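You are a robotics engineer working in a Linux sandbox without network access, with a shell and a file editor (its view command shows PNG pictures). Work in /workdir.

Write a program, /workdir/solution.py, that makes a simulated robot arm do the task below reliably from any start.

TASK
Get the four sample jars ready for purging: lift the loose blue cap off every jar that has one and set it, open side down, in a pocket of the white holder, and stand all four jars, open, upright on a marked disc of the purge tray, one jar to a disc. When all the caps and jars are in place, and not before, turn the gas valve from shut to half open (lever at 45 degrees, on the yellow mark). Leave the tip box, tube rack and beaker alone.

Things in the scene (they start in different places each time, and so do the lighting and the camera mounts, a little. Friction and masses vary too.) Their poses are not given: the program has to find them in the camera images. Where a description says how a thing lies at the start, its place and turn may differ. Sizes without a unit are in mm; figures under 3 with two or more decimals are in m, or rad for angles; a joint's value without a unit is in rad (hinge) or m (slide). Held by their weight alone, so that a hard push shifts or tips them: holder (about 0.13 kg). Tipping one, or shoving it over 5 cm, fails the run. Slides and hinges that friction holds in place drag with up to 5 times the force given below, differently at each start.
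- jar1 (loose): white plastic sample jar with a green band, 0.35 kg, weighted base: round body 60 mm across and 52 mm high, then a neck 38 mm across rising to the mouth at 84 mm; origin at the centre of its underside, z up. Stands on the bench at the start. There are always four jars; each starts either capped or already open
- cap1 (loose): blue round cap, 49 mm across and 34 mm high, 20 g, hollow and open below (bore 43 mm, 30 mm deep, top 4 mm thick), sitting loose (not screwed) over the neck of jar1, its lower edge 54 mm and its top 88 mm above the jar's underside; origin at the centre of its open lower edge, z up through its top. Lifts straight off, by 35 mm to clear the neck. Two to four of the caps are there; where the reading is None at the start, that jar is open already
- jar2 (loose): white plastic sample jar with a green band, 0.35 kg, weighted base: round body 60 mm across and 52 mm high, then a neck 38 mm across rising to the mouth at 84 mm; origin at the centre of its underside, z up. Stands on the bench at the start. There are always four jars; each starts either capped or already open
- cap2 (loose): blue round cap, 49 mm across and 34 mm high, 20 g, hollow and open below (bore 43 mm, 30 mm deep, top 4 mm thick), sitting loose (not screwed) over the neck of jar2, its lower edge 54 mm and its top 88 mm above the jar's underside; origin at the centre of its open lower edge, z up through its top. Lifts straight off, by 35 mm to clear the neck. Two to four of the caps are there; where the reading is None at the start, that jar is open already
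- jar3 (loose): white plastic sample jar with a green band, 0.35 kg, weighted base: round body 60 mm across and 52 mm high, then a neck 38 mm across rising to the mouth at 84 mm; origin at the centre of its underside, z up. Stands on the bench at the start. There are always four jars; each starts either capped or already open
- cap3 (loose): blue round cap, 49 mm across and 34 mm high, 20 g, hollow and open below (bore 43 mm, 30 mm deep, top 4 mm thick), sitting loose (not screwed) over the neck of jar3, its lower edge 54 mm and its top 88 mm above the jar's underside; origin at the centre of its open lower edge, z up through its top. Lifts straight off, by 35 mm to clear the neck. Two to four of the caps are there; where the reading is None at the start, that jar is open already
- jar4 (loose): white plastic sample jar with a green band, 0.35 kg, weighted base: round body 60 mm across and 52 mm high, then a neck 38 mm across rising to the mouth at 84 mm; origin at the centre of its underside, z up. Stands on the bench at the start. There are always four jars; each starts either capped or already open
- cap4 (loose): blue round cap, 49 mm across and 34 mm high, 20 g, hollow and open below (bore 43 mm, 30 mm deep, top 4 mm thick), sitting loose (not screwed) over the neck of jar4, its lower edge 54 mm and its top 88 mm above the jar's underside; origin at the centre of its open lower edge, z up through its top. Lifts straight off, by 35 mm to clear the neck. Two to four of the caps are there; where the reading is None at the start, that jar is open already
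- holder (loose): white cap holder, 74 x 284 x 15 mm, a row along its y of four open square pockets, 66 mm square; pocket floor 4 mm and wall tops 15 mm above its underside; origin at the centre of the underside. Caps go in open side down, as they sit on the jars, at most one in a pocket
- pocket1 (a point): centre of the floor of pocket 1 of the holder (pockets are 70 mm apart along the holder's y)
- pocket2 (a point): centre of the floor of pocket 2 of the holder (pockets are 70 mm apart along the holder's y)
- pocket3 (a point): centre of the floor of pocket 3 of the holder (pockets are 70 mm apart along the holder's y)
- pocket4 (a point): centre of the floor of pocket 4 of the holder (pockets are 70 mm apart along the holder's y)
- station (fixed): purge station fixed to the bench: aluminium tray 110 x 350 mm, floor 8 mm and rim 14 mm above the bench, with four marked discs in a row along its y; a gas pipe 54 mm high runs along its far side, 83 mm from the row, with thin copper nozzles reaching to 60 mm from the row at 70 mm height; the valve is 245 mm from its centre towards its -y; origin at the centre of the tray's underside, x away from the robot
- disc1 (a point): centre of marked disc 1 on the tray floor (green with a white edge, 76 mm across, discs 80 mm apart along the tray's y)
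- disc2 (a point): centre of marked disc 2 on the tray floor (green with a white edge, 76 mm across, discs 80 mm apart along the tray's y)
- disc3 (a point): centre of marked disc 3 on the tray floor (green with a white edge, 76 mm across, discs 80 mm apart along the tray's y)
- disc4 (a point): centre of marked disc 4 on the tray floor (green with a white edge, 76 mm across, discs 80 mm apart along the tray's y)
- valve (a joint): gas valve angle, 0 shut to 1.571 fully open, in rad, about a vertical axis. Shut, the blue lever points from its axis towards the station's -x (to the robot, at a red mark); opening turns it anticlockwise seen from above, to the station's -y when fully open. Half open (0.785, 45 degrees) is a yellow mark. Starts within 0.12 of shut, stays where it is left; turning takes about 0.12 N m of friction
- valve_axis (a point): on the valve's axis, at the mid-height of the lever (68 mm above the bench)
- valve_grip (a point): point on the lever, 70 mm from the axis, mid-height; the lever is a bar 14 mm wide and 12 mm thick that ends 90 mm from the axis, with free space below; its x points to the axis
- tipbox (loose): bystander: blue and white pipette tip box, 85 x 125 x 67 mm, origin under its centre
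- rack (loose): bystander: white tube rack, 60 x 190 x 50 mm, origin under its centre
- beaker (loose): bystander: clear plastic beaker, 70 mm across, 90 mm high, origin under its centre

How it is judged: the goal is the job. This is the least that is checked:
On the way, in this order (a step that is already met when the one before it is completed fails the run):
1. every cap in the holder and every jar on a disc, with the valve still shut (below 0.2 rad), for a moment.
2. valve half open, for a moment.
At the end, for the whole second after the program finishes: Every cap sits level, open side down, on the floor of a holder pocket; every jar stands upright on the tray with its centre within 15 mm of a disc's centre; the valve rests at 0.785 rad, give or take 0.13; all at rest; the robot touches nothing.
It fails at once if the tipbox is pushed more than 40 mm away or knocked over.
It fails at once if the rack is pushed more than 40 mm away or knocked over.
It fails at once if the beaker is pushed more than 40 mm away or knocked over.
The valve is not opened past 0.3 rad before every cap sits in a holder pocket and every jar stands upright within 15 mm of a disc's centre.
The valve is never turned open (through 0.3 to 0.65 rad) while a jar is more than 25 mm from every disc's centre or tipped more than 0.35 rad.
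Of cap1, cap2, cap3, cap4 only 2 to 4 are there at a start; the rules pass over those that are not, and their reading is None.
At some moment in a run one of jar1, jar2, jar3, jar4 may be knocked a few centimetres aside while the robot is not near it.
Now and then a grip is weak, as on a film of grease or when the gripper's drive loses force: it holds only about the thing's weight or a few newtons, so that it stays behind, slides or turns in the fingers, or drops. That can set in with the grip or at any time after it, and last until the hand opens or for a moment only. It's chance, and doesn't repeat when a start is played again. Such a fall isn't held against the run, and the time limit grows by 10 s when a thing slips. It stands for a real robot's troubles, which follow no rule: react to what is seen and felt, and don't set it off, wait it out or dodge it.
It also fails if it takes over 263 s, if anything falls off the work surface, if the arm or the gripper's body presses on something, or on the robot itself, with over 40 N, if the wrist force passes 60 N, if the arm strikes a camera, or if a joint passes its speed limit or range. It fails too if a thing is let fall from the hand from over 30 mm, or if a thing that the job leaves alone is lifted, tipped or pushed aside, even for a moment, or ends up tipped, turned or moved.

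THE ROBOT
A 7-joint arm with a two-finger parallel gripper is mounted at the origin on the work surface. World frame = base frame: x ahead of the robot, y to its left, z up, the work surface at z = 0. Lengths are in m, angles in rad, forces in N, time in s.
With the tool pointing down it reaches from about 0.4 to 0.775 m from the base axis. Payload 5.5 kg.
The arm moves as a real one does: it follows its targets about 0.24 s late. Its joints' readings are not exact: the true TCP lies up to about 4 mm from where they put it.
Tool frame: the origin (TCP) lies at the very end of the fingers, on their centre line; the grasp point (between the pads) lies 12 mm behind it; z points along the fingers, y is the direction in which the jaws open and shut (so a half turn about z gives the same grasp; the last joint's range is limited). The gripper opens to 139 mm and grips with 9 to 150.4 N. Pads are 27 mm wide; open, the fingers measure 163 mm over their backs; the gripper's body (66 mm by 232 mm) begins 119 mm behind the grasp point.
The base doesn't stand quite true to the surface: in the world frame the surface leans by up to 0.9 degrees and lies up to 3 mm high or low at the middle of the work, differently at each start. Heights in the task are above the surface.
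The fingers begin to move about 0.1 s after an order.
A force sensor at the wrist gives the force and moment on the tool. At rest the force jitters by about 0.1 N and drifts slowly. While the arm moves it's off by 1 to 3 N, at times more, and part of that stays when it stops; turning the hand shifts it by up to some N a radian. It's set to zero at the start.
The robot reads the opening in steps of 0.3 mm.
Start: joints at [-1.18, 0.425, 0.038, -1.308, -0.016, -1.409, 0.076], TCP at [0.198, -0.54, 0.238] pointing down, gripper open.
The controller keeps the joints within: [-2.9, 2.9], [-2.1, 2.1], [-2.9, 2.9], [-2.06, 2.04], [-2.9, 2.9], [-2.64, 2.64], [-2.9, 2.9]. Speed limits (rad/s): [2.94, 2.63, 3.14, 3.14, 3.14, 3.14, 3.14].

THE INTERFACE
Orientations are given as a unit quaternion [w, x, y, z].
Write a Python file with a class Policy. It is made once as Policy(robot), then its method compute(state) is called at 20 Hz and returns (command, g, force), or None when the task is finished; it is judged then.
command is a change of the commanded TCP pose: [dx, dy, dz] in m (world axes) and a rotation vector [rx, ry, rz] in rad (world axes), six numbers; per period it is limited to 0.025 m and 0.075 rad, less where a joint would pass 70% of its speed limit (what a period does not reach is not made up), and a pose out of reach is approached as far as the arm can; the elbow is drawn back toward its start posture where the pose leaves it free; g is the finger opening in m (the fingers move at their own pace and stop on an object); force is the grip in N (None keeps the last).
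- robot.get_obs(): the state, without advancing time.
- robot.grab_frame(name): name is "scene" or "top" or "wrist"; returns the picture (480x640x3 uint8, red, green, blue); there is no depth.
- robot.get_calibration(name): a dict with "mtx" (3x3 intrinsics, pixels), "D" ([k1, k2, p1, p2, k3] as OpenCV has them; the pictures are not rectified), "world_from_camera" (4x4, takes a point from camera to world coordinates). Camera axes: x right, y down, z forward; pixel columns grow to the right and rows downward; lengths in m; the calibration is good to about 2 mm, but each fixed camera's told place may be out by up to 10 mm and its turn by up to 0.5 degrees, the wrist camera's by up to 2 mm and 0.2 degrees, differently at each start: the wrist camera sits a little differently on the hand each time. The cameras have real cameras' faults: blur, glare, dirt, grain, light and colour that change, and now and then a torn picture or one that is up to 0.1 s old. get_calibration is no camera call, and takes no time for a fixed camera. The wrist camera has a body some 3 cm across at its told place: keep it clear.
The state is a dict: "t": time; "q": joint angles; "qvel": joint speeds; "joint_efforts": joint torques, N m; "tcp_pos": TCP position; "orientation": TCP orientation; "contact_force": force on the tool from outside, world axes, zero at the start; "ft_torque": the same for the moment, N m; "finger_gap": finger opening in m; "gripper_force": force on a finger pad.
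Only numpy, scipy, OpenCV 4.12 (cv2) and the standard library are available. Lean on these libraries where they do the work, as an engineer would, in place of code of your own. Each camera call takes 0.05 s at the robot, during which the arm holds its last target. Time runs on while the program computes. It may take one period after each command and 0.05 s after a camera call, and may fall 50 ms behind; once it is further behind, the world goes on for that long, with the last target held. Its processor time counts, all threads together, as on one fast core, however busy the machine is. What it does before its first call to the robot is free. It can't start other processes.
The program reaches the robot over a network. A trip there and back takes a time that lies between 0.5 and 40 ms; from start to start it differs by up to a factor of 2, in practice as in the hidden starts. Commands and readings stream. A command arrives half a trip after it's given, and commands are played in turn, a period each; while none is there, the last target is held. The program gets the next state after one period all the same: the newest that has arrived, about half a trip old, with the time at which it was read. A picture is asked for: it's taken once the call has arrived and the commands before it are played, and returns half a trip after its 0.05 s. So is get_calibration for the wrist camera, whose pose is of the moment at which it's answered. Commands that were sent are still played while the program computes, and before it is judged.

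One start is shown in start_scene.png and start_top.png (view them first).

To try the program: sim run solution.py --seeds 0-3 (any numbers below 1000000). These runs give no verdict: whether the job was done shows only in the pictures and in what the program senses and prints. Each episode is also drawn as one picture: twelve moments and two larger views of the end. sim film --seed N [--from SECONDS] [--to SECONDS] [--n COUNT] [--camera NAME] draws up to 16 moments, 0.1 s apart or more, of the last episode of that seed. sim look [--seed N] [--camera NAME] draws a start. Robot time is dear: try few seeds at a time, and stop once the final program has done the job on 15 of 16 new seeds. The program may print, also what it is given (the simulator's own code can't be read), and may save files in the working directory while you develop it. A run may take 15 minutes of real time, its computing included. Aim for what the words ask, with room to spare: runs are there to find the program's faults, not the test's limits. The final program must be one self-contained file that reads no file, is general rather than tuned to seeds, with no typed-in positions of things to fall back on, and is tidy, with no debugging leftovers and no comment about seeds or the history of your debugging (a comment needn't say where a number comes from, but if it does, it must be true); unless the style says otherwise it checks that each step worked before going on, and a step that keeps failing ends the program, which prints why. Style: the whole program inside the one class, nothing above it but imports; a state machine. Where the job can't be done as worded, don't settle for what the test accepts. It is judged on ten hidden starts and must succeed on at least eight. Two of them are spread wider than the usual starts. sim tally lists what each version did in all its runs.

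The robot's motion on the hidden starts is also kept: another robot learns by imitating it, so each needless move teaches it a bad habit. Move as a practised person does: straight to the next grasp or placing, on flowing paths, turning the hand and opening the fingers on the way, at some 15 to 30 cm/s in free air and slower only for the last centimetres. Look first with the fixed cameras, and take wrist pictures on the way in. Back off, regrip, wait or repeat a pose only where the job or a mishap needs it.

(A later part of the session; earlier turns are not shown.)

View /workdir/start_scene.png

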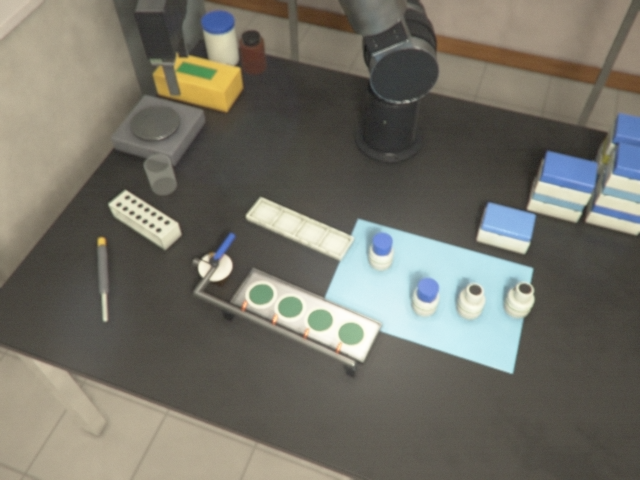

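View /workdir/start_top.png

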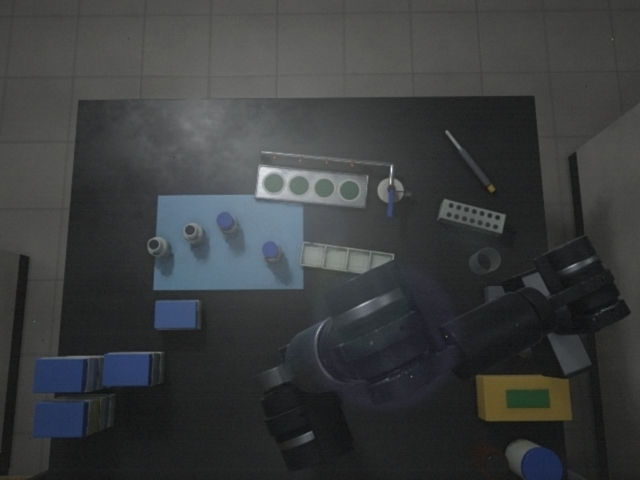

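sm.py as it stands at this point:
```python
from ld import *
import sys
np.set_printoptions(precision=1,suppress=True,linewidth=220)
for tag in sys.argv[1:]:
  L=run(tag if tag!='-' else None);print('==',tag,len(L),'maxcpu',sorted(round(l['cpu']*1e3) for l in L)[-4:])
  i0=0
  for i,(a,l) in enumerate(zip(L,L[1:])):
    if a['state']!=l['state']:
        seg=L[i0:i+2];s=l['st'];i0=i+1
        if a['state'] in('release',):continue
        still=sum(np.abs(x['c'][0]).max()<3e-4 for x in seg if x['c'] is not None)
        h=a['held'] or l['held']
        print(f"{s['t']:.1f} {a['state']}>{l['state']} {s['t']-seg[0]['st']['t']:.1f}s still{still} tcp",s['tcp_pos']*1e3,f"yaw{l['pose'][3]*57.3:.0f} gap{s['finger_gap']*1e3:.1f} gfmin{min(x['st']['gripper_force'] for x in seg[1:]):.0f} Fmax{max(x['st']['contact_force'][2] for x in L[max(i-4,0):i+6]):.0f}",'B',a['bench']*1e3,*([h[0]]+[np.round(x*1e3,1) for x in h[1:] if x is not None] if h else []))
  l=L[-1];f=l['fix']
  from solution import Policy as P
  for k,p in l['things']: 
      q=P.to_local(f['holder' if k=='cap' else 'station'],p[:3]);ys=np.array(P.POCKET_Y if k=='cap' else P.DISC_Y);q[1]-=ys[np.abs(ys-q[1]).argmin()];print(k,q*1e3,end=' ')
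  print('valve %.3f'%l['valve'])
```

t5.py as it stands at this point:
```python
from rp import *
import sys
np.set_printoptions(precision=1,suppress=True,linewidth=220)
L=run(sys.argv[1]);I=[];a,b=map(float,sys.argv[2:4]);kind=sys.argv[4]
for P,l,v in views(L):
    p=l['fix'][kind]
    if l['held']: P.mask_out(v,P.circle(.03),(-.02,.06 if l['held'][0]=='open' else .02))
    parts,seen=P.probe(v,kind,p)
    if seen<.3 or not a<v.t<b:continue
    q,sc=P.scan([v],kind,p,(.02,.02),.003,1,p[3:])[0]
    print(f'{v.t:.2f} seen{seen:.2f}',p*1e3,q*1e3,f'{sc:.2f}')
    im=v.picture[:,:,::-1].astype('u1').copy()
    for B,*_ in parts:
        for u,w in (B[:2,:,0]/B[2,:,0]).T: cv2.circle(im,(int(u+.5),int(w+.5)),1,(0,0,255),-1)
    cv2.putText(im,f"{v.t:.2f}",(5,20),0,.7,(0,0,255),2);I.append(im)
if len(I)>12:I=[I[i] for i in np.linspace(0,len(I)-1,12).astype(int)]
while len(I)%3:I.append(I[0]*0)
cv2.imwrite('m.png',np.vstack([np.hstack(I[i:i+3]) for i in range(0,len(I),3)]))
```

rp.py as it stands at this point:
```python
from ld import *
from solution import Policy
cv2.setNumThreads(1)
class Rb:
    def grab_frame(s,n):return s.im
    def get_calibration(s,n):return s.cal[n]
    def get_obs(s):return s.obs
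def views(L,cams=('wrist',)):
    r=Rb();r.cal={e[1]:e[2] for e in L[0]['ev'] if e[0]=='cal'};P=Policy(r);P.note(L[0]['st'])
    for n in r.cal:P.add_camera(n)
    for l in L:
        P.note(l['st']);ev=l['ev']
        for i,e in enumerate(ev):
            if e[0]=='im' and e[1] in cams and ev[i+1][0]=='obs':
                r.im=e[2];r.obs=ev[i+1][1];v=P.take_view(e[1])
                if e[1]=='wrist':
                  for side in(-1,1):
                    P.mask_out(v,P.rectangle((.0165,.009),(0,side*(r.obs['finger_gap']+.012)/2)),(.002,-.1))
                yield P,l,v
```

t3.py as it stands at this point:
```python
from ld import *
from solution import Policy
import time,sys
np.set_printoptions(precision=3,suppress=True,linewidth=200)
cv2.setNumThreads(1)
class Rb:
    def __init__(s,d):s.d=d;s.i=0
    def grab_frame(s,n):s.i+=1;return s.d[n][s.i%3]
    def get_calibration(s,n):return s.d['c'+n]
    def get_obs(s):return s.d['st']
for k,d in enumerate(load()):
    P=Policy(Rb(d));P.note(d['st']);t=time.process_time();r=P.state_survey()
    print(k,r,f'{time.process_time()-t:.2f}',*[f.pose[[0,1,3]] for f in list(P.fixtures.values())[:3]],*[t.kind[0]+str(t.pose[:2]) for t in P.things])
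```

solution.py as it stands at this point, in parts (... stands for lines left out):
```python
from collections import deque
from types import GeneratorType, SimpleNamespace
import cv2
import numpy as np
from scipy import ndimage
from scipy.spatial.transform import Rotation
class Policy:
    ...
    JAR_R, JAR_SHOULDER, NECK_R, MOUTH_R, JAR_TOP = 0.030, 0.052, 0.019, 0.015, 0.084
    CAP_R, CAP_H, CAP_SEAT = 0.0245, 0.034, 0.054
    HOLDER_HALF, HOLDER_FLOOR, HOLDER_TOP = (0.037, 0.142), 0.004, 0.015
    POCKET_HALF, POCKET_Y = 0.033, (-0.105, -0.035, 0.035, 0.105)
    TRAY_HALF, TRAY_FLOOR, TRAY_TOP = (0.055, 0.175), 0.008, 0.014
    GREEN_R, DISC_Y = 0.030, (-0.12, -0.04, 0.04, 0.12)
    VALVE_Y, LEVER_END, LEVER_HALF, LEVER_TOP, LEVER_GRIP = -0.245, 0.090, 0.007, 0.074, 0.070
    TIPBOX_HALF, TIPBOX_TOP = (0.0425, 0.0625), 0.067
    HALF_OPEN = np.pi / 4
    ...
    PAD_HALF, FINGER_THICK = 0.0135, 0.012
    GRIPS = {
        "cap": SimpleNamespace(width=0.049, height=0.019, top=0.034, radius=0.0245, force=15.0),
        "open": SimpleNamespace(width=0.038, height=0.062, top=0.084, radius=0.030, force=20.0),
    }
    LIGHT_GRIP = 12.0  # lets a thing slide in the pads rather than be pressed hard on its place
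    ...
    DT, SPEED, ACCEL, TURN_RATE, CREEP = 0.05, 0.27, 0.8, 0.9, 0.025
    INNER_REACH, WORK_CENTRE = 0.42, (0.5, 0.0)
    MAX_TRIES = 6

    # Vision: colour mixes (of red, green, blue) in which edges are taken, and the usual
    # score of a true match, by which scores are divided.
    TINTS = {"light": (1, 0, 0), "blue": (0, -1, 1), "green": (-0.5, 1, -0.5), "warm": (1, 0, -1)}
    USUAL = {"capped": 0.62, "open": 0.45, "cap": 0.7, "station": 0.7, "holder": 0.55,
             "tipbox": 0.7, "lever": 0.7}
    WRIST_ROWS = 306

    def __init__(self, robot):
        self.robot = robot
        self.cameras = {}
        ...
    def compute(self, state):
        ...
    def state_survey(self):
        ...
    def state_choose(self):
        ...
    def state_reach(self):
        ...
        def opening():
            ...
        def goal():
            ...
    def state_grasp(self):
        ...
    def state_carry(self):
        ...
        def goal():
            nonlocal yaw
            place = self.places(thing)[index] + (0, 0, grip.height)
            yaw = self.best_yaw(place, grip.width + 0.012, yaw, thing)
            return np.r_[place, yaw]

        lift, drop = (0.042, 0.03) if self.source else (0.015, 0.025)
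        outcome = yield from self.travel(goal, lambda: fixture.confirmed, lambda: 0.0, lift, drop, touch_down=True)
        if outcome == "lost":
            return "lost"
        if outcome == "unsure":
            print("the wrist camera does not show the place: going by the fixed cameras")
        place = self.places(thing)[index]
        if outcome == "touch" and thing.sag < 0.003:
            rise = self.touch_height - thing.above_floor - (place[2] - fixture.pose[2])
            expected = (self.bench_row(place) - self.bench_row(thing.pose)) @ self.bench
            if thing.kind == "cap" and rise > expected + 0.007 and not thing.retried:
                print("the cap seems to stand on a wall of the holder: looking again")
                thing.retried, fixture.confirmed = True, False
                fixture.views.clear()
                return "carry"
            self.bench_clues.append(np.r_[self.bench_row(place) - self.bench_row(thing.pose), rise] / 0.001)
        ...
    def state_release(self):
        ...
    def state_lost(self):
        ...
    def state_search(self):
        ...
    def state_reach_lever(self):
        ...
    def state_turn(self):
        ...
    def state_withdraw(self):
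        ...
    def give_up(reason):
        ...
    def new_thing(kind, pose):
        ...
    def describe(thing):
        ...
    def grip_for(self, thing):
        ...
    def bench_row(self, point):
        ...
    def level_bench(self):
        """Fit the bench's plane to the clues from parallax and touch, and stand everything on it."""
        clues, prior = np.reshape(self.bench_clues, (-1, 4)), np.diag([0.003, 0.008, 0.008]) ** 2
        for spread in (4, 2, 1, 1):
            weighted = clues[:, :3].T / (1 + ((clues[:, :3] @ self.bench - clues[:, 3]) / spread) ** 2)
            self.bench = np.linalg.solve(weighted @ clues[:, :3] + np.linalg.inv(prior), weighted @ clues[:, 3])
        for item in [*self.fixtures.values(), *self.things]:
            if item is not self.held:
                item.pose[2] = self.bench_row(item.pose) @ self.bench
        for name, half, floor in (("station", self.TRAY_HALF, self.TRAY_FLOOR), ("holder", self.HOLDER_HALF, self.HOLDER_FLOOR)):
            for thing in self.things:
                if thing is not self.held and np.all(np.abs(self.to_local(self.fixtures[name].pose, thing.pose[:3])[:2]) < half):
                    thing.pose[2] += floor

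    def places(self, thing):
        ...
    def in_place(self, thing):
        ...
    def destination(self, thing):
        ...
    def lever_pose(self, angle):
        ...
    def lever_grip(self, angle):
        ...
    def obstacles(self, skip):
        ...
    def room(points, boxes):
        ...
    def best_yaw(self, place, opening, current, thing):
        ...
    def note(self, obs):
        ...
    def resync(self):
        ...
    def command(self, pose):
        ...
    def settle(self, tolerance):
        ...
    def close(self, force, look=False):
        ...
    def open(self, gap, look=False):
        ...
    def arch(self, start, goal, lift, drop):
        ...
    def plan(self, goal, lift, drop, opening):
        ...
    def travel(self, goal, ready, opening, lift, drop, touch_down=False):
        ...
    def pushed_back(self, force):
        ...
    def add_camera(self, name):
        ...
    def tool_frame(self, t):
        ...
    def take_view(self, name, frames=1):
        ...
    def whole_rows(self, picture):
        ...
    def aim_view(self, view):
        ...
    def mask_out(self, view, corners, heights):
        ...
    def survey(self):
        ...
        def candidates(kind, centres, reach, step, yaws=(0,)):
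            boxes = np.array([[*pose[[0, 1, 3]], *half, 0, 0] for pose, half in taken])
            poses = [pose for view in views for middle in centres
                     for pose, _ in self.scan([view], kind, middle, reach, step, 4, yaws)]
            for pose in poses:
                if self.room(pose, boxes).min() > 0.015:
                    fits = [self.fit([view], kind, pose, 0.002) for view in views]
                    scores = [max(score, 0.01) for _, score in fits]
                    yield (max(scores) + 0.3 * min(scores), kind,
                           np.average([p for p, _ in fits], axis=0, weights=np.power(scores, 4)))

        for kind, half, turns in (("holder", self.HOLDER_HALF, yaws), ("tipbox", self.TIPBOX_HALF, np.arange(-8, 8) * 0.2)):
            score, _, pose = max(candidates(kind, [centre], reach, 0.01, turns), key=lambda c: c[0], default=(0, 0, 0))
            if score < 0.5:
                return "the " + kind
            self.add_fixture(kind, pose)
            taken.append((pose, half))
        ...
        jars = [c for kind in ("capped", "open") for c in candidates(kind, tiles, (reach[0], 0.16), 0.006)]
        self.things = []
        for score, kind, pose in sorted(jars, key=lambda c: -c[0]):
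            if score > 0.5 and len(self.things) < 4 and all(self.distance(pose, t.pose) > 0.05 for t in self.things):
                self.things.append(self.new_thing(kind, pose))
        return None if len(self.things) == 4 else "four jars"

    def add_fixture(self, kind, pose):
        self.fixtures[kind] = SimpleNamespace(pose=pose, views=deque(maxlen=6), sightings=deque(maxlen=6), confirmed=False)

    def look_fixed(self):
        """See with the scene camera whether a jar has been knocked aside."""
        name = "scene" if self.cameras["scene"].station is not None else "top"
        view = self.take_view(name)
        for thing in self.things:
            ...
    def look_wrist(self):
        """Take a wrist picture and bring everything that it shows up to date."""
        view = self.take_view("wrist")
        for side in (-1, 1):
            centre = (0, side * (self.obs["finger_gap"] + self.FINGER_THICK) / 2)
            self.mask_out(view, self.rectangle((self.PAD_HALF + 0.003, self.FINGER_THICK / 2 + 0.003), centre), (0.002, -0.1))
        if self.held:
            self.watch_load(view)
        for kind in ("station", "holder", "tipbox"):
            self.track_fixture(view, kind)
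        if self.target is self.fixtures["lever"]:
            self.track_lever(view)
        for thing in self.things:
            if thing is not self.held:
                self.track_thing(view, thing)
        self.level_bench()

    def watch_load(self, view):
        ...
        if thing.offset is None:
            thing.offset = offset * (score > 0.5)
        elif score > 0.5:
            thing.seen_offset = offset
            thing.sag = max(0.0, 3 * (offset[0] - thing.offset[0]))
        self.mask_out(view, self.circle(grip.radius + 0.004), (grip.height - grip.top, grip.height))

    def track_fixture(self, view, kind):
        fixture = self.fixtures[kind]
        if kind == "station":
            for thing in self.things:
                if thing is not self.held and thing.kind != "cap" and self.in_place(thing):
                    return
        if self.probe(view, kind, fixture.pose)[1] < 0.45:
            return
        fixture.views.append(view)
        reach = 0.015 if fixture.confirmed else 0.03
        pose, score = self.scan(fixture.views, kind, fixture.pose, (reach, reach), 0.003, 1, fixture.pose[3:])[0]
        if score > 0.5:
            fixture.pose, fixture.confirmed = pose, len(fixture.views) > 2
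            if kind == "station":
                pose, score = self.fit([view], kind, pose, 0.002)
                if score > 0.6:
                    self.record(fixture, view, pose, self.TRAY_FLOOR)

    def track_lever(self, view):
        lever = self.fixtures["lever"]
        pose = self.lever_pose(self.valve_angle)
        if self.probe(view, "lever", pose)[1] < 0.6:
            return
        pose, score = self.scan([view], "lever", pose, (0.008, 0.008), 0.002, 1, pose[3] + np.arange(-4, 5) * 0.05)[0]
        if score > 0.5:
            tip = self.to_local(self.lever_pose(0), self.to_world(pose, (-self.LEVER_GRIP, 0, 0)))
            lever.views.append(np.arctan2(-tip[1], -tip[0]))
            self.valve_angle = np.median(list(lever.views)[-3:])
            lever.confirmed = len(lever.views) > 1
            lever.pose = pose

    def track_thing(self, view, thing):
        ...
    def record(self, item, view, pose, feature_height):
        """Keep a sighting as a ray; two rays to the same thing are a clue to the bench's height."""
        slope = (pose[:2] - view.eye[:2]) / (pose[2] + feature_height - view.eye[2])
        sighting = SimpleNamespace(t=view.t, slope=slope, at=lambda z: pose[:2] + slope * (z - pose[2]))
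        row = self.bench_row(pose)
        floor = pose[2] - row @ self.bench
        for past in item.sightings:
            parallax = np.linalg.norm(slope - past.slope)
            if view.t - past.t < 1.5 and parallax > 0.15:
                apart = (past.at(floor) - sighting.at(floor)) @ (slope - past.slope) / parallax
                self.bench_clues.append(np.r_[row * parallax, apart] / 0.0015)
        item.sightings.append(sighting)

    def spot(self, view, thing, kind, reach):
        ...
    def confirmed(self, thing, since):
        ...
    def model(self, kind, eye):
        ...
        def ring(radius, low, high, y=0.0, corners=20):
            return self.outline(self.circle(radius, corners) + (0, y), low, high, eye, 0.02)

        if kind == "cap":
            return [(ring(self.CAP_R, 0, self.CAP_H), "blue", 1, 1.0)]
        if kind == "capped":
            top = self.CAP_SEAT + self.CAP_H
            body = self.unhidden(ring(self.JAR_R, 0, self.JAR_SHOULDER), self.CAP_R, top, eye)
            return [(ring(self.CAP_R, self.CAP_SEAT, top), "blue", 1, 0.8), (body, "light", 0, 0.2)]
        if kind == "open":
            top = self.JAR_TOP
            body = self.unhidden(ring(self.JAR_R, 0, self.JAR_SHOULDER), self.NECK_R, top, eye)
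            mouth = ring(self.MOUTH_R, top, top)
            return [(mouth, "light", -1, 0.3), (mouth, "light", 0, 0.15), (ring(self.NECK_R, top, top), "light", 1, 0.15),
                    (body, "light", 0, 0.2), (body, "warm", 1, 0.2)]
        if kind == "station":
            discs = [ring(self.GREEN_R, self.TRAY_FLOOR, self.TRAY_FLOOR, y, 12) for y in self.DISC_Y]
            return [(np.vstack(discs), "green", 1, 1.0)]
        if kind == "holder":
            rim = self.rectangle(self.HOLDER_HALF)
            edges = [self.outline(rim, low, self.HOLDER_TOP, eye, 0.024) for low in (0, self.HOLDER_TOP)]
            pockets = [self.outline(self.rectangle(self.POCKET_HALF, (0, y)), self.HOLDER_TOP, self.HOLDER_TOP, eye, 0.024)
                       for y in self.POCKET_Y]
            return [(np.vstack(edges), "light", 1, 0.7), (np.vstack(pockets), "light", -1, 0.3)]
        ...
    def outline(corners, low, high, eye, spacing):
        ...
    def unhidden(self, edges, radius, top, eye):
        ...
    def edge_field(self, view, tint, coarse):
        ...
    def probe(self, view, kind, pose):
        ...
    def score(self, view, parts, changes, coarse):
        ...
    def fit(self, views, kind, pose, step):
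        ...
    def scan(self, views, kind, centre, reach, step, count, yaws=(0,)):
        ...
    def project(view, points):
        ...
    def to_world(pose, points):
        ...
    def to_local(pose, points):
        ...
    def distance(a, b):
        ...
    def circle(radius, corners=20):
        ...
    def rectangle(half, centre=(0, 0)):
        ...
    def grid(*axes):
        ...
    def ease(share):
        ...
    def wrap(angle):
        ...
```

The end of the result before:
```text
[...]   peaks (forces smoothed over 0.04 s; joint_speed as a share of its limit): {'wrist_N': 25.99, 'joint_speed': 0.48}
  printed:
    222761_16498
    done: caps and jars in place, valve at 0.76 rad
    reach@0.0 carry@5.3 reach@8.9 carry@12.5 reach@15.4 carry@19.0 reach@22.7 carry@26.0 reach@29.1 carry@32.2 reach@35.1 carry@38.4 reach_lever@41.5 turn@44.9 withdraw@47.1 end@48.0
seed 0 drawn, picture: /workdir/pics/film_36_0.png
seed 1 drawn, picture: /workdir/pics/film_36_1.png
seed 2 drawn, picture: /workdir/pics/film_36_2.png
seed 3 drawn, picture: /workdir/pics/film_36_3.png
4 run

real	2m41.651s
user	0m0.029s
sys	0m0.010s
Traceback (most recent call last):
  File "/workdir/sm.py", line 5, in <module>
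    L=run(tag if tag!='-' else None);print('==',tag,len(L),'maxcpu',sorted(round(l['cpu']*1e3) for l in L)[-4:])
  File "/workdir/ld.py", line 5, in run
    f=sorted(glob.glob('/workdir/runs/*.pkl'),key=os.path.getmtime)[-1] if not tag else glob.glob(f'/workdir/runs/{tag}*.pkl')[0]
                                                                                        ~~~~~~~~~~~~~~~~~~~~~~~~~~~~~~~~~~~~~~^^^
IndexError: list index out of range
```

```bash
cd /workdir; python3 sm.py 222761_16492 222761_16497 222761_16498 | grep -v '^[0-9.]* grasp'
```

View /workdir/pics/film_36_0.png

```text
== 222761_16492 1087 maxcpu [52, 57, 78, 906]
5.3 reach>grasp 5.3s still6 tcp [431.2 194.8  83.1] yaw27 gap76.9 gfmin0 Fmax0 B [ 5.4  0.5 10.5]
8.4 carry>release 2.9s still1 tcp [ 481.8 -140.8   27.7] yaw27 gap48.3 gfmin12 Fmax22 B [ 5.2 -0.2  9.5] cap [0. 0.] 0.0
11.0 reach>grasp 2.4s still8 tcp [433.3 194.7  72.9] yaw52 gap65.9 gfmin0 Fmax0 B [ 5.5 -0.3  9. ]
14.3 carry>release 3.0s still1 tcp [ 677.5 -155.    75.4] yaw52 gap37.6 gfmin12 Fmax23 B [5.4 1.4 8.5] open [1.1 0.2] 0.0
20.2 reach>grasp 5.7s still21 tcp [529.5 284.4  73.9] yaw90 gap65.9 gfmin0 Fmax0 B [ 6.8 -0.6  7.3]
23.4 carry>release 2.8s still1 tcp [687.1 -74.8  84.7] yaw90 gap37.6 gfmin12 Fmax23 B [ 6.8 -2.2  5.8] open [-1. -0.] [2.  0.5] 9.0
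26.3 reach>grasp 2.8s still8 tcp [625.3 318.1  85.1] yaw90 gap76.9 gfmin0 Fmax1 B [ 6.8 -1.   6.9]
29.8 carry>release 3.2s still1 tcp [483.8 -83.8  27.5] yaw90 gap49.0 gfmin12 Fmax22 B [ 6.8 -1.3  6.7] cap [-5.5 -4.5] [-6.  -3.5] 0.0
32.8 reach>grasp 2.8s still8 tcp [625.2 321.   75.6] yaw90 gap65.9 gfmin0 Fmax0 B [6.4 3.4 9.9]
35.6 carry>release 2.6s still1 tcp [696.9   4.2  78.2] yaw90 gap37.6 gfmin12 Fmax23 B [6.4 3.4 9.9] open [-0.5 -0. ] [-0.5 -0. ] 0.0
38.7 reach>grasp 2.9s still8 tcp [564.7 432.5  87.3] yaw90 gap76.9 gfmin0 Fmax0 B [6.4 3.4 9.9]
42.0 carry>release 3.0s still1 tcp [484.3 -12.8  36. ] yaw90 gap49.0 gfmin12 Fmax10 B [6.4 3.4 9.8] cap [0. 0.] 0.0
45.5 reach>grasp 3.3s still13 tcp [563.5 431.7  75.8] yaw90 gap65.9 gfmin0 Fmax0 B [6.6 2.4 9.3]
48.6 carry>release 2.8s still1 tcp [707.   83.8  78.8] yaw90 gap37.6 gfmin12 Fmax25 B [6.6 2.4 9.3] open [0.5 0.5] [0.5 0. ] 0.0
52.4 reach_lever>turn 3.7s still9 tcp [ 591.2 -271.6   69.1] yaw-6 gap40.0 gfmin0 Fmax1 B [ 7.5  4.5 10.2]
53.0 turn>reach 0.6s still11 tcp [ 592.2 -271.9   66.8] yaw-6 gap32.4 gfmin0 Fmax0 B [ 7.5  4.5 10.2]
55.6 reach>grasp 2.6s still8 tcp [691.2  86.9  82.6] yaw51 gap65.9 gfmin0 Fmax0 B [ 7.5  5.2 10.7]
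57.2 carry>release 1.4s still1 tcp [707.4  82.8  79.9] yaw51 gap37.6 gfmin12 Fmax23 B [ 7.5  5.2 10.7] open [ 0.7 -0.1] [0.5 0. ] 0.0
60.6 reach_lever>turn 3.2s still15 tcp [ 591.2 -271.6   69. ] yaw-6 gap40.0 gfmin0 Fmax4 B [ 7.5  5.1 10.6]
62.7 turn>withdraw 2.1s still17 tcp [ 607.1 -322.6   67.6] yaw38 gap32.1 gfmin0 Fmax0 B [ 7.5  5.1 10.6]
63.5 withdraw>end 0.8s still5 tcp [ 606.9 -322.   122.1] yaw38 gap40.0 gfmin0 Fmax1 B [ 7.5  5.1 10.6]
open [-1.7  1.   7.6] open [-1.1 -0.8  8.4] open [ 0.7 -2.3  9.3] open [0.6 1.7 6.7] cap [ 2.  -4.2  3.6] cap [  0.  -10.2   4.3] cap [  0.  -10.2   5. ] valve 0.773
== 222761_16497 1012 maxcpu [48, 48, 56, 884]
4.9 reach>grasp 4.9s still7 tcp [530.1 155.7  77.8] yaw19 gap76.9 gfmin0 Fmax0 B [2.  0.7 2.6]
8.5 carry>release 3.3s still1 tcp [ 508.4 -327.2   24.9] yaw19 gap48.3 gfmin12 Fmax20 B [ 0.8 -3.7  3.4] cap [0. 0.] 0.0
11.7 reach>grasp 2.9s still7 tcp [529.  157.3  67.2] yaw42 gap65.9 gfmin0 Fmax0 B [ 2.2 -4.1  0.1]
14.1 carry>release 2.1s still1 tcp [671.8  19.   71. ] yaw42 gap37.6 gfmin12 Fmax22 B [ 1.8 -6.2  0.2] open [0.6 2.2] [0.2 1.8] 0.0
16.4 reach>grasp 2.2s still7 tcp [525.7 274.9  79.2] yaw74 gap76.9 gfmin0 Fmax0 B [ 2.6 -8.9  0.8]
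20.3 carry>release 3.6s still1 tcp [ 515.4 -257.8   23.9] yaw85 gap48.3 gfmin12 Fmax21 B [ 2.2 -9.3  0.9] cap [0. 0.] 0.0
23.7 reach>grasp 3.2s still7 tcp [524.6 274.1  68.1] yaw85 gap65.9 gfmin0 Fmax0 B [  2.5 -12.3   3.4]
26.2 carry>release 2.2s still1 tcp [663.3  99.7  72.4] yaw85 gap37.6 gfmin12 Fmax22 B [  2.5 -12.3   3.4] open [1.3 2.1] [1.3 2.1] 0.0
28.7 reach>grasp 2.4s still7 tcp [379.6 270.9  81.7] yaw103 gap76.9 gfmin0 Fmax0 B [  2.8 -12.1   3.1]
32.3 carry>release 3.3s still1 tcp [ 523.4 -188.8   26.7] yaw86 gap48.6 gfmin12 Fmax20 B [  2.9 -12.2   3.4] cap [0. 0.] 0.0
35.4 reach>grasp 2.9s still7 tcp [378.1 271.3  70.7] yaw86 gap65.9 gfmin0 Fmax0 B [  3.2 -10.8   1.9]
38.2 carry>release 2.5s still1 tcp [654.8 178.9  72.9] yaw86 gap37.6 gfmin12 Fmax22 B [  3.2 -10.8   1.8] open [0.4 1.5] [0.8 2.1] 1.4
42.0 reach>grasp 3.6s still17 tcp [467.  474.3  80. ] yaw86 gap76.9 gfmin0 Fmax1 B [  3.1 -10.    1.7]
46.2 carry>release 3.9s still1 tcp [ 531.  -119.3   23.6] yaw86 gap48.3 gfmin7 Fmax20 B [  2.6 -10.7   1.8] cap [1.3 2.1] 0.0
49.9 reach>grasp 3.5s still8 tcp [466.4 477.3  69.7] yaw86 gap65.9 gfmin0 Fmax1 B [  2.5 -10.2   3.7]
52.6 carry>release 2.4s still1 tcp [646.2 258.8  73. ] yaw86 gap37.6 gfmin12 Fmax23 B [  2.5 -10.2   3.8] open [-0.2  2. ] [-0.2  2. ] 0.0
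56.1 reach_lever>turn 3.3s still7 tcp [ 615.1 -117.7   62.8] yaw11 gap40.0 gfmin0 Fmax2 B [ 3.  -8.9  3.4]
58.4 turn>withdraw 2.2s still21 tcp [ 641.7 -159.5   61.4] yaw51 gap32.4 gfmin0 Fmax0 B [ 3.  -8.9  3.4]
59.2 withdraw>end 0.8s still6 tcp [ 641.  -159.1  122. ] yaw51 gap40.0 gfmin0 Fmax2 B [ 3.  -8.9  3.4]
open [0.  1.5 7.5] open [-0.4  3.2  7.8] open [-0.6  1.2  8.2] open [-1.2  0.1  8.5] cap [0.3 1.2 3.7] cap [-0.1  0.8  3.9] cap [-0.   0.   4.1] cap [-1.4  1.5  4.3] valve 0.767
== 222761_16498 813 maxcpu [57, 58, 75, 888]
5.0 reach>grasp 5.0s still8 tcp [484.  178.8  77.6] yaw22 gap76.9 gfmin0 Fmax-0 B [ 1.7  0.5 -0.2]
8.8 carry>release 3.5s still1 tcp [ 368.5 -252.2   20.6] yaw79 gap48.6 gfmin12 Fmax25 B [1.4 0.5 0.8] cap [0. 0.] 0.0
12.2 reach>grasp 3.3s still12 tcp [484.7 180.2  67.8] yaw79 gap65.9 gfmin0 Fmax-0 B [1.6 3.9 7.5]
15.2 carry>release 2.7s still1 tcp [ 527.7 -178.2   72.8] yaw79 gap37.6 gfmin12 Fmax26 B [1.6 3.3 7.8] open [-1.7  0.7] [-1.7  0.7] 0.0
18.7 reach>grasp 3.3s still6 tcp [492.5 323.   80.7] yaw79 gap76.9 gfmin0 Fmax0 B [2.  0.2 9. ]
22.5 carry>release 3.5s still1 tcp [ 382.5 -183.4   23. ] yaw79 gap48.6 gfmin12 Fmax23 B [1.8 2.5 7.8] cap [0. 0.] 0.0
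25.7 reach>grasp 3.1s still7 tcp [492.5 323.4  70.3] yaw79 gap65.9 gfmin0 Fmax0 B [1.9 2.3 9. ]
28.9 carry>release 2.9s still1 tcp [526.1 -98.   73.3] yaw79 gap37.6 gfmin12 Fmax25 B [1.7 5.3 8. ] open [-1.7  0.7] [-1.7  0.7] 0.0
31.9 reach>grasp 2.8s still8 tcp [382.9 308.6  68.5] yaw79 gap65.9 gfmin0 Fmax0 B [1.7 5.7 7.5]
34.9 carry>release 2.7s still1 tcp [524.7 -17.9  73.9] yaw79 gap37.6 gfmin12 Fmax25 B [1.7 6.2 7.3] open [-1.2  0.8] [-1.2  0.8] 0.0
38.1 reach>grasp 3.1s still8 tcp [411.  476.3  69.3] yaw79 gap65.9 gfmin0 Fmax0 B [1.8 8.3 6.9]
41.3 carry>release 2.9s still1 tcp [522.5  61.8  74. ] yaw79 gap37.6 gfmin12 Fmax26 B [1.8 8.3 6.9] open [-1.6  0.2] [-1.2  0.8] 1.2
44.9 reach_lever>turn 3.3s still8 tcp [ 459.2 -306.7   62.8] yaw3 gap40.0 gfmin0 Fmax1 B [ 2.  10.5  5.9]
47.1 turn>withdraw 2.3s still21 tcp [ 481.6 -354.7   61.5] yaw46 gap32.1 gfmin0 Fmax-0 B [ 2.  10.5  5.9]
48.0 withdraw>end 0.8s still6 tcp [ 481.8 -353.8  122.2] yaw46 gap40.0 gfmin0 Fmax2 B [ 2.  10.5  5.9]
open [0.4 0.4 8.2] open [-0.  -0.4  8.7] open [0.4 0.8 7.3] open [0.  0.8 7.8] cap [-0.8  2.7  4.3] cap [-0.4 -0.2  4.8] valve 0.755
```

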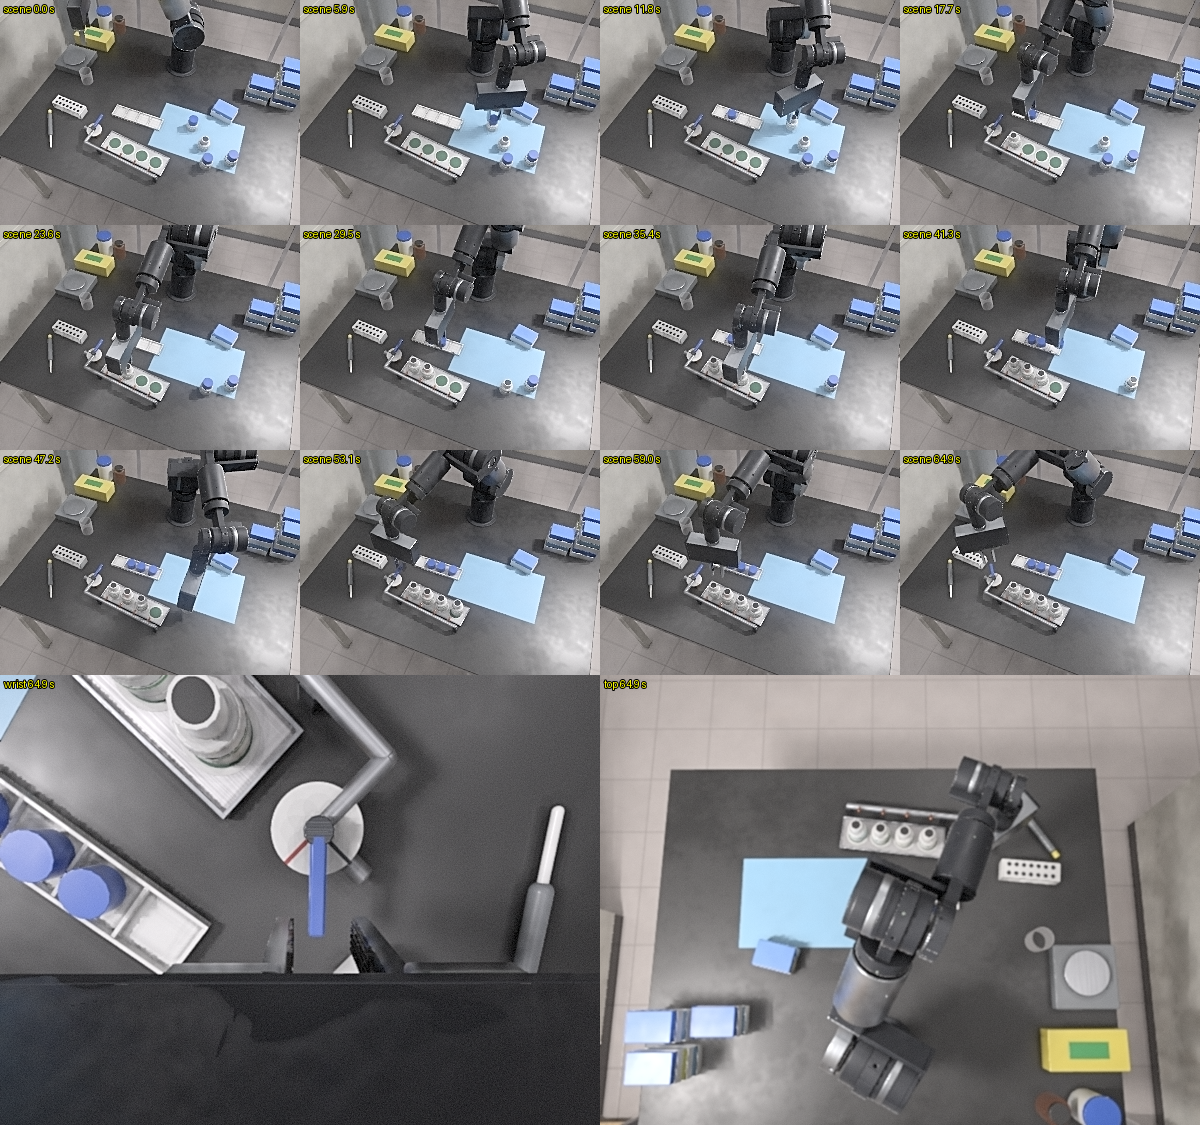

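```bash
cd /workdir; python3 t5.py 222761_16492 0 70 holder
```

View /workdir/m.png

```text
2.05 seen0.37 [ 476.4 -103.4    0.   -11.3] [485.4 -98.8   0.  -19.3] 0.60
2.40 seen0.78 [ 483.8 -104.6    0.   -11.3] [ 483.  -103.8    0.    -7.3] 0.73
2.75 seen1.00 [ 482.6 -103.4    0.    -7.3] [ 482.2 -103.2    0.    -3.3] 0.83
3.10 seen0.41 [ 482.6 -103.4    0.    -7.3] [ 483.4 -106.     0.    -3.3] 1.23
3.60 seen1.00 [ 482.2 -103.2    0.    -3.3] [ 482.2 -107.4    0.    -3.3] 0.94
3.85 seen1.00 [ 482.2 -103.8    0.    -3.3] [ 482.2 -109.4    0.    -7.3] 0.97
6.41 seen0.42 [ 482.2 -103.8    4.4   -3.3] [ 482.8 -109.2    4.4   -7.3] 0.88
7.16 seen0.55 [ 482.2 -104.4    4.2   -7.3] [ 482.6 -117.2    4.2   -7.3] 0.98
7.41 seen0.65 [ 482.2 -105.4    4.2   -7.3] [ 481.8 -118.6    4.2   -7.3] 0.88
7.67 seen0.67 [ 481.8 -105.     4.2   -7.3] [ 481.4 -119.     4.2   -7.3] 0.91
9.12 seen0.72 [ 482.2 -106.8    4.3   -3.3] [ 481.4 -106.8    4.3   -7.3] 0.88
9.37 seen0.71 [ 481.8 -106.4    4.3   -7.3] [ 482.2 -117.     4.3   -3.3] 0.95
9.87 seen0.42 [ 482.2 -118.     4.2   -7.3] [ 483.  -126.2    4.2   -3.3] 0.88
15.02 seen0.39 [ 482.2 -118.     4.4   -7.3] [ 480.  -119.6    4.4   -3.3] 0.60
15.27 seen0.54 [ 481.8 -118.8    4.4   -7.3] [ 478.4 -117.6    4.4    4.7] 0.62
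15.53 seen0.60 [ 481.4 -119.2    4.6   -7.3] [ 481.8 -120.     4.6    4.7] 0.78
15.78 seen0.64 [ 481.8 -119.2    4.8   -3.3] [ 482.2 -119.2    4.8    8.7] 1.01
16.03 seen0.60 [ 482.2 -119.2    5.1   -3.3] [ 483.  -119.2    5.1    0.7] 1.01
16.28 seen0.48 [ 482.6 -119.6    5.1    0.7] [ 483.4 -128.6    5.1   -3.3] 0.91
16.53 seen0.69 [ 482.6 -119.2    5.5   -3.3] [ 483.4 -117.4    5.5   -7.3] 1.10
16.78 seen0.69 [ 483.  -119.2    5.9   -3.3] [ 483.4 -117.4    5.9   -7.3] 1.09
17.93 seen0.48 [ 483.4 -118.8    5.9   -3.3] [ 483.4 -118.4    5.9   -7.3] 1.02
18.53 seen0.31 [ 483.4 -118.8    5.9   -3.3] [ 483.4 -124.8    5.9   -3.3] 0.00
22.60 seen0.52 [ 483.4 -118.4    6.1   -3.3] [ 483.2 -129.4    6.1    0.7] 0.71
24.05 seen0.44 [ 483.4 -118.4    6.1   -3.3] [ 482.8 -129.4    6.1    0.7] 0.66
24.40 seen0.37 [ 483.4 -118.4    6.1   -3.3] [ 482.8 -128.8    6.1   -3.3] 0.62
30.52 seen0.37 [ 483.4 -118.4    5.1   -3.3] [ 483.8 -117.     5.1   -7.3] 0.94
30.87 seen0.31 [ 483.4 -118.4    5.1   -3.3] [ 483.4 -133.4    5.1   -3.3] 0.00
62.88 seen0.38 [ 483.4 -118.4    6.2   -3.3] [ 479.6 -112.     6.2    8.7] 0.86
63.48 seen0.57 [ 483.4 -108.2    6.3   -3.3] [ 479.6 -111.2    6.3    0.7] 0.72
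```

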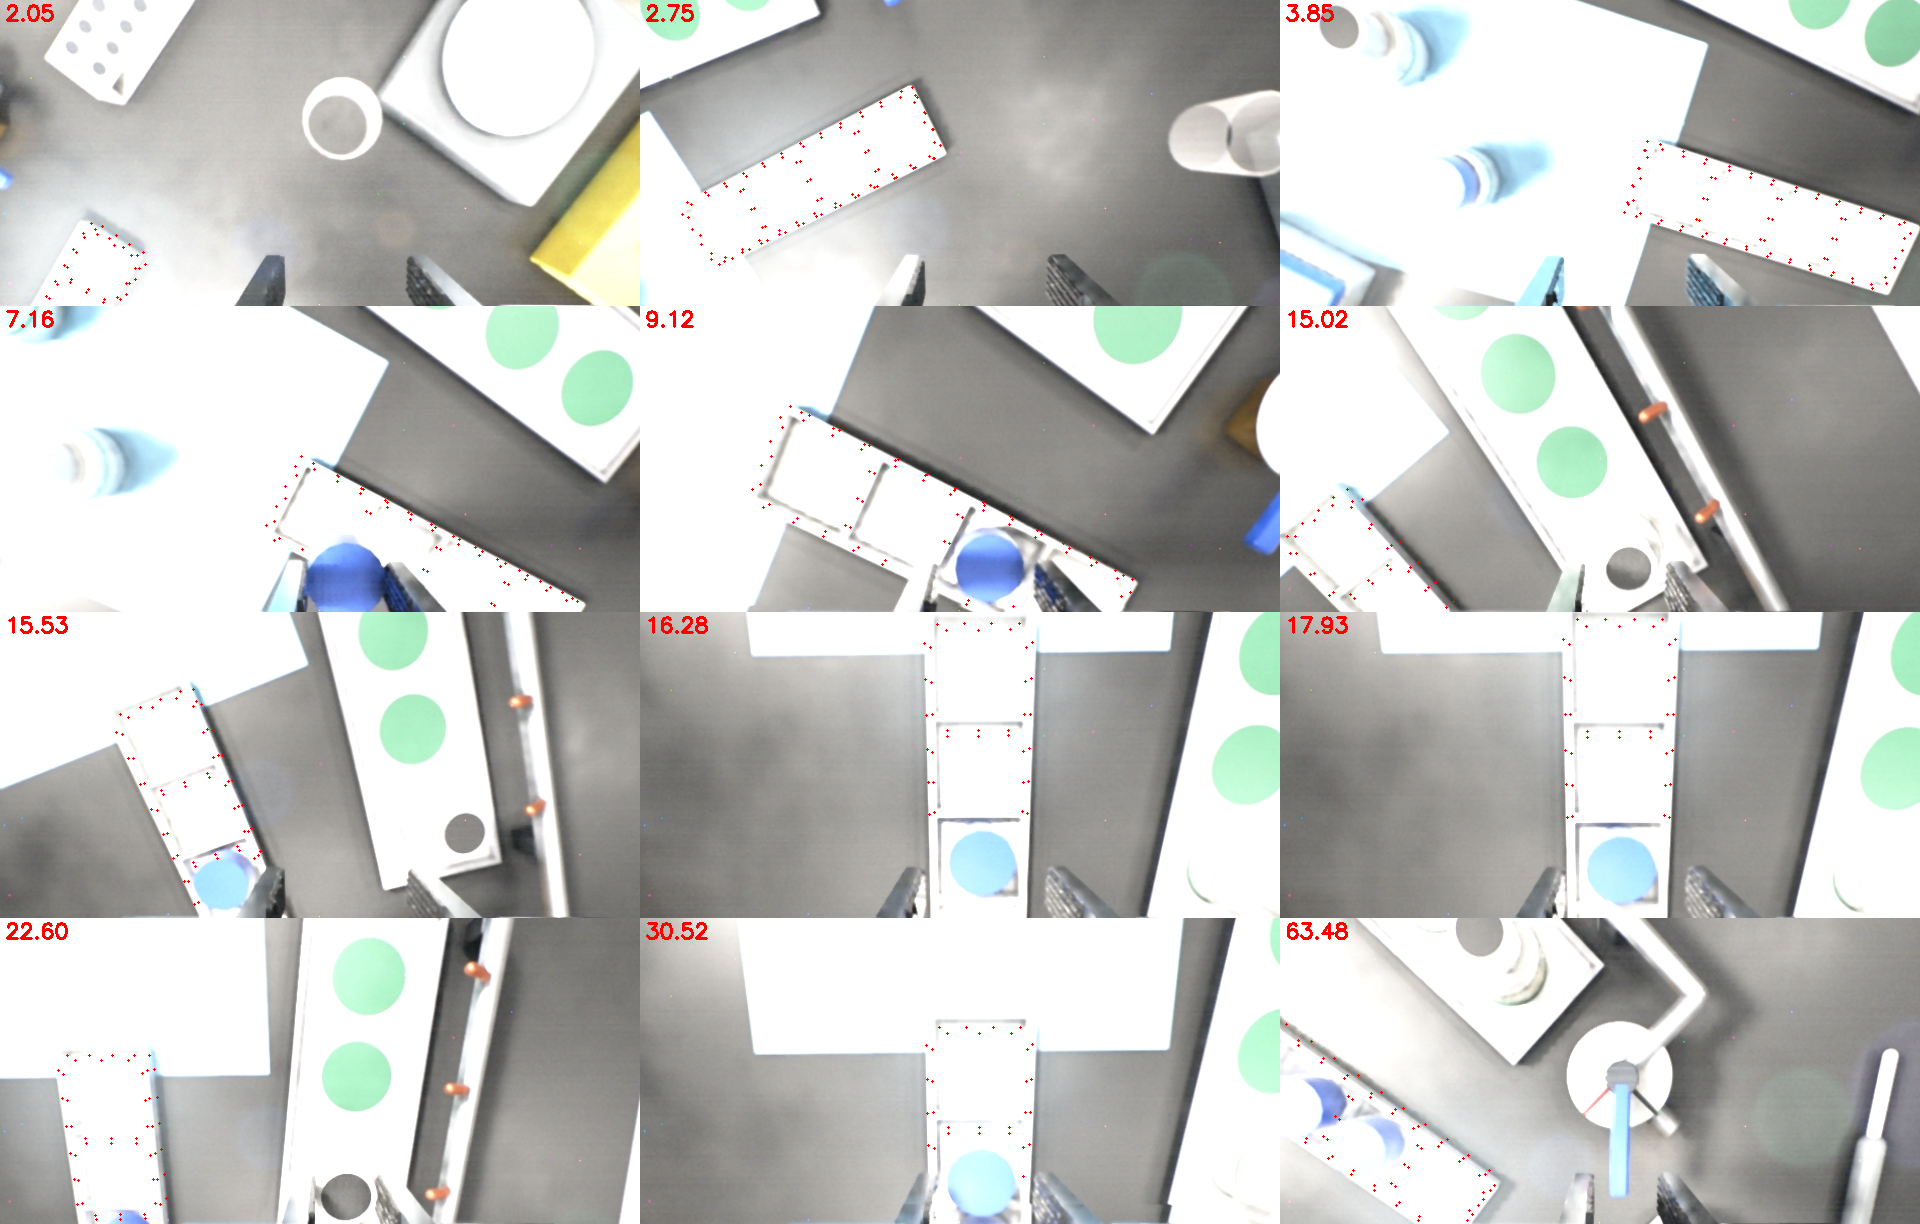

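```bash
cd /workdir; python3 - <<'E'
s=open('solution.py').read()
def rep(a,b):
    global s
    assert s.count(a)==1,a
    s=s.replace(a,b)
def between(a,b,c):
    global s
    i=s.index(a);j=s.index(b,i);s=s[:i]+c+s[j:]
between("    def track_fixture","    def track_lever",'''    def track_fixture(self, view, kind):
        """Fit a fixture to the fullest and the latest wrist views and to its first, fixed views."""
        fixture = self.fixtures[kind]
        seen = self.probe(view, kind, fixture.pose)[1]
        if seen < 0.45:
            return
        fixture.views.append((seen, view))
        fixture.views[:-3] = sorted(fixture.views[:-3], key=lambda entry: entry[0])[-3:]
        for anchor in fixture.anchors:
            self.aim_view(anchor)
        views = [view for _, view in fixture.views] + fixture.anchors
        reach = 0.012 if fixture.confirmed else 0.03
        pose, score = self.scan(views, kind, fixture.pose, (reach, reach), 0.003, 1, fixture.pose[3:])[0]
        if score > 0.4:
            fixture.pose, fixture.confirmed = pose, len(fixture.views) > 2
            if kind == "station":
                pose, score = self.fit([view], kind, pose, 0.002)
                if score > 0.6:
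                    self.record(fixture, view, pose, self.TRAY_FLOOR)

''')
rep("""        for kind in ("station", "holder", "tipbox"):
            self.track_fixture(view, kind)
""","""        if not any(thing.kind == "open" and self.in_place(thing) for thing in self.things):
            self.track_fixture(view, "station")
        for kind in ("holder", "tipbox"):
            self.track_fixture(view, kind)
""")
rep("""    def add_fixture(self, kind, pose):
        self.fixtures[kind] = SimpleNamespace(pose=pose, views=deque(maxlen=6), sightings=deque(maxlen=6), confirmed=False)
""","""    def add_fixture(self, kind, pose, anchors=()):
        self.fixtures[kind] = SimpleNamespace(pose=pose, views=[], anchors=list(anchors),
                                              sightings=deque(maxlen=6), confirmed=False)
""")
rep("            self.add_fixture(kind, pose)\n","            self.add_fixture(kind, pose, views)\n")
rep('"light", 1, 0.7), (np.vstack(pockets), "light", -1, 0.3)','"light", 1, 0.55), (np.vstack(pockets), "light", -1, 0.45)')
rep('"holder": 0.55','"holder": 0.45')
rep("                fixture.views.clear()\n                return","                fixture.views, fixture.anchors = [], []\n                return")
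rep("np.r_[row * parallax, apart] / 0.0015)","(*row * parallax, apart, 0.004, 0.0015))")
rep("np.r_[self.bench_row(place) - self.bench_row(thing.pose), rise] / 0.001)","(*self.bench_row(place) - self.bench_row(thing.pose), rise, 0.001, 0.0025))")
between("        clues, prior = np.reshape","        for item in [*self.fixtures",'''        clues, prior = np.reshape(self.bench_clues, (-1, 6)), np.diag([0.003, 0.008, 0.008]) ** 2
        rows, (values, errors, outlying) = clues[:, :3], clues[:, 3:].T
        for leniency in (4, 2, 1, 1):
            weighted = rows.T / errors ** 2 / (1 + ((rows @ self.bench - values) / (leniency * outlying)) ** 2)
            self.bench = np.linalg.solve(weighted @ rows + np.linalg.inv(prior), weighted @ values)
''')
open('solution.py','w').write(s)
E
cat > t7.py <<'E'
# perception-only replay
from rp import *
import sys,time
np.set_printoptions(precision=1,suppress=True,linewidth=220)
for tag in sys.argv[1:]:
  L=run(tag);r=Rb();r.cal={e[1]:e[2] for e in L[0]['ev'] if e[0]=='cal'};P=Policy(r);P.note(L[0]['st'])
  ims=[e[2] for e in L[0]['ev'] if e[0]=='im'];r.obs=L[0]['st'];r.grab_frame=lambda n:ims.pop(0);P.state_survey();del r.grab_frame
  print(tag,'fixed',P.fixtures['holder'].pose*1e3);out=[];sc=[]
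  for l in L[1:]:
    P.note(l['st']);ev=l['ev']
    for i,e in enumerate(ev):
      if e[0]=='im' and ev[i+1][0]=='obs':
        r.im=e[2];r.obs=ev[i+1][1];P.things=[P.new_thing(k,p) for k,p in l['things']];P.bench=l['bench']
        v=P.take_view(e[1])
        if e[1]=='wrist':
          for side in(-1,1):P.mask_out(v,P.rectangle((.0165,.009),(0,side*(r.obs['finger_gap']+.012)/2)),(.002,-.1))
          if l['held']: P.mask_out(v,P.circle(.03),(-.02,.06 if l['held'][0]=='open' else .02))
          for k in('station','holder'):
            P.fixtures[k].pose[2]=P.bench_row(P.fixtures[k].pose)@P.bench
            if k=='holder' or v.t<12:P.track_fixture(v,k)
          p=tuple(np.round(P.fixtures['holder'].pose[:2]*1e3))
          if not out or out[-1][1]!=p:out.append((round(v.t,1),p))
        elif v.t>35:
          sc.append(f'{v.t:.0f}:')
          for t in P.things:
            if t.kind=='open' and P.in_place(t):
              q=P.spot(v,t,'open',.07);sc.append('none' if q is None else f'{q[1]:.2f}/{P.distance(q[0],t.pose)*1e3:.0f}')
  print(' '.join(f'{t}:{p[0]:.0f},{p[1]:.0f}' for t,p in out));print(*sc)
E
OMP_NUM_THREADS=1 python3 t7.py 222761_16492 222761_16497 222761_16496 222761_16498;  OMP_NUM_THREADS=1 python3 t3.py | cut -c1-58
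```

```text
222761_16492 fixed [ 476.6 -103.1    0.   -13.4]
1.7:477,-103 2.8:479,-104 3.6:482,-103 7.2:482,-105 9.1:482,-106 15.3:482,-105 15.8:482,-104 16.5:483,-104 30.5:482,-104
36: 0.35/62 0.18/59 0.80/6 42: 0.85/6 0.85/6 0.84/6 49: 0.80/7 0.18/69 0.24/42 0.84/6 52: 0.75/8 0.76/8 0.84/7 57: 0.25/65 0.15/55 0.44/7 0.82/6 61: 0.78/8 0.79/8 0.88/9 0.85/7 64: 0.79/8 0.78/8 0.86/9 0.84/7
222761_16497 fixed [ 519.3 -210.2    0.  -115. ]
1.7:519,-210 2.1:521,-211 2.4:521,-218 2.8:521,-219 3.6:521,-220 7.5:520,-220 21.0:521,-219
38: 0.86/3 none 0.23/72 46: 0.91/5 0.86/4 0.88/3 53: 0.84/4 0.87/4 0.86/3 0.21/29 56: 0.90/4 0.86/3 0.88/3 0.87/3 59: 0.88/4 0.86/3 0.88/3 0.87/3
222761_16496 fixed [ 392.3 -206.2    0.  -227.7]
1.8:392,-206 2.8:382,-216 3.1:382,-217 3.3:382,-218 8.6:382,-219
38: 0.88/3 0.84/4 0.96/3 44: 0.88/3 0.85/5 0.20/33 0.33/50 48: 0.85/4 0.83/5 0.99/2 0.92/4 51: 0.86/4 0.83/5 1.00/2 0.92/4
222761_16498 fixed [ 367.6 -290.7    0.  -190.3]
1.7:368,-291 2.0:362,-290 2.4:361,-288 3.3:362,-288 47.3:361,-288
41: none 0.33/44 0.84/5 0.89/4 45: 0.79/4 0.86/3 0.83/4 0.82/4 48: 0.79/4 0.86/3 0.80/4 0.80/4
0 choose 0.91 [0.658 0.149 0.107] [ 0.52  -0.21  -0.115] [
1 choose 0.90 [ 0.686 -0.033 -0.12 ] [ 0.477 -0.103 -0.013
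2 choose 0.91 [ 0.677 -0.002 -0.105] [ 0.416 -0.187 -0.197
3 choose 0.94 [ 0.607 -0.001 -0.098] [ 0.393 -0.206 -0.228
4 choose 0.95 [ 0.526 -0.064  0.02 ] [ 0.368 -0.29  -0.19 
5 choose 0.82 [ 0.693  0.013 -0.053] [ 0.524 -0.092 -0.235
6 choose 0.88 [ 0.659 -0.026 -0.02 ] [ 0.515 -0.077 -0.135
7 choose 0.87 [ 0.646 -0.015  0.07 ] [ 0.435 -0.101 -0.133
8 choose 0.80 [ 0.684  0.015 -0.068] [ 0.438 -0.205  0.025
9 choose 0.76 [0.655 0.039 0.068] [ 0.533 -0.143  0.052] [
10 choose 0.67 [ 0.601  0.009 -0.09 ] [ 0.46  -0.267  0.02
11 choose 0.37 [ 0.678 -0.005 -0.115] [ 0.413 -0.1   -0.21
12 choose 0.62 [ 0.679  0.014 -0.085] [ 0.498 -0.188 -0.22
13 choose 0.64 [ 0.621  0.031 -0.055] [ 0.409 -0.177 -0.25
14 choose 0.62 [0.647 0.006 0.092] [ 0.501 -0.225 -0.009] 
15 choose 0.66 [ 0.572 -0.001 -0.107] [ 0.422 -0.095 -0.13
16 choose 0.65 [ 0.605  0.063 -0.035] [ 0.433 -0.271  0.02
17 choose 0.65 [ 0.632 -0.043 -0.028] [ 0.469 -0.145 -0.04
18 choose 0.69 [ 0.685  0.073 -0.105] [ 0.482 -0.166 -0.06
19 choose 0.72 [ 0.684 -0.013 -0.103] [ 0.532 -0.156 -0.06
20 choose 0.73 [0.551 0.02  0.003] [ 0.431 -0.193  0.071] 
21 choose 0.71 [ 0.563  0.111 -0.1  ] [ 0.381 -0.281 -0.21
22 choose 0.76 [ 0.579 -0.072  0.03 ] [ 0.405 -0.24   0.02
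23 choose 0.72 [ 0.627  0.088 -0.103] [ 0.415 -0.14  -0.18
```

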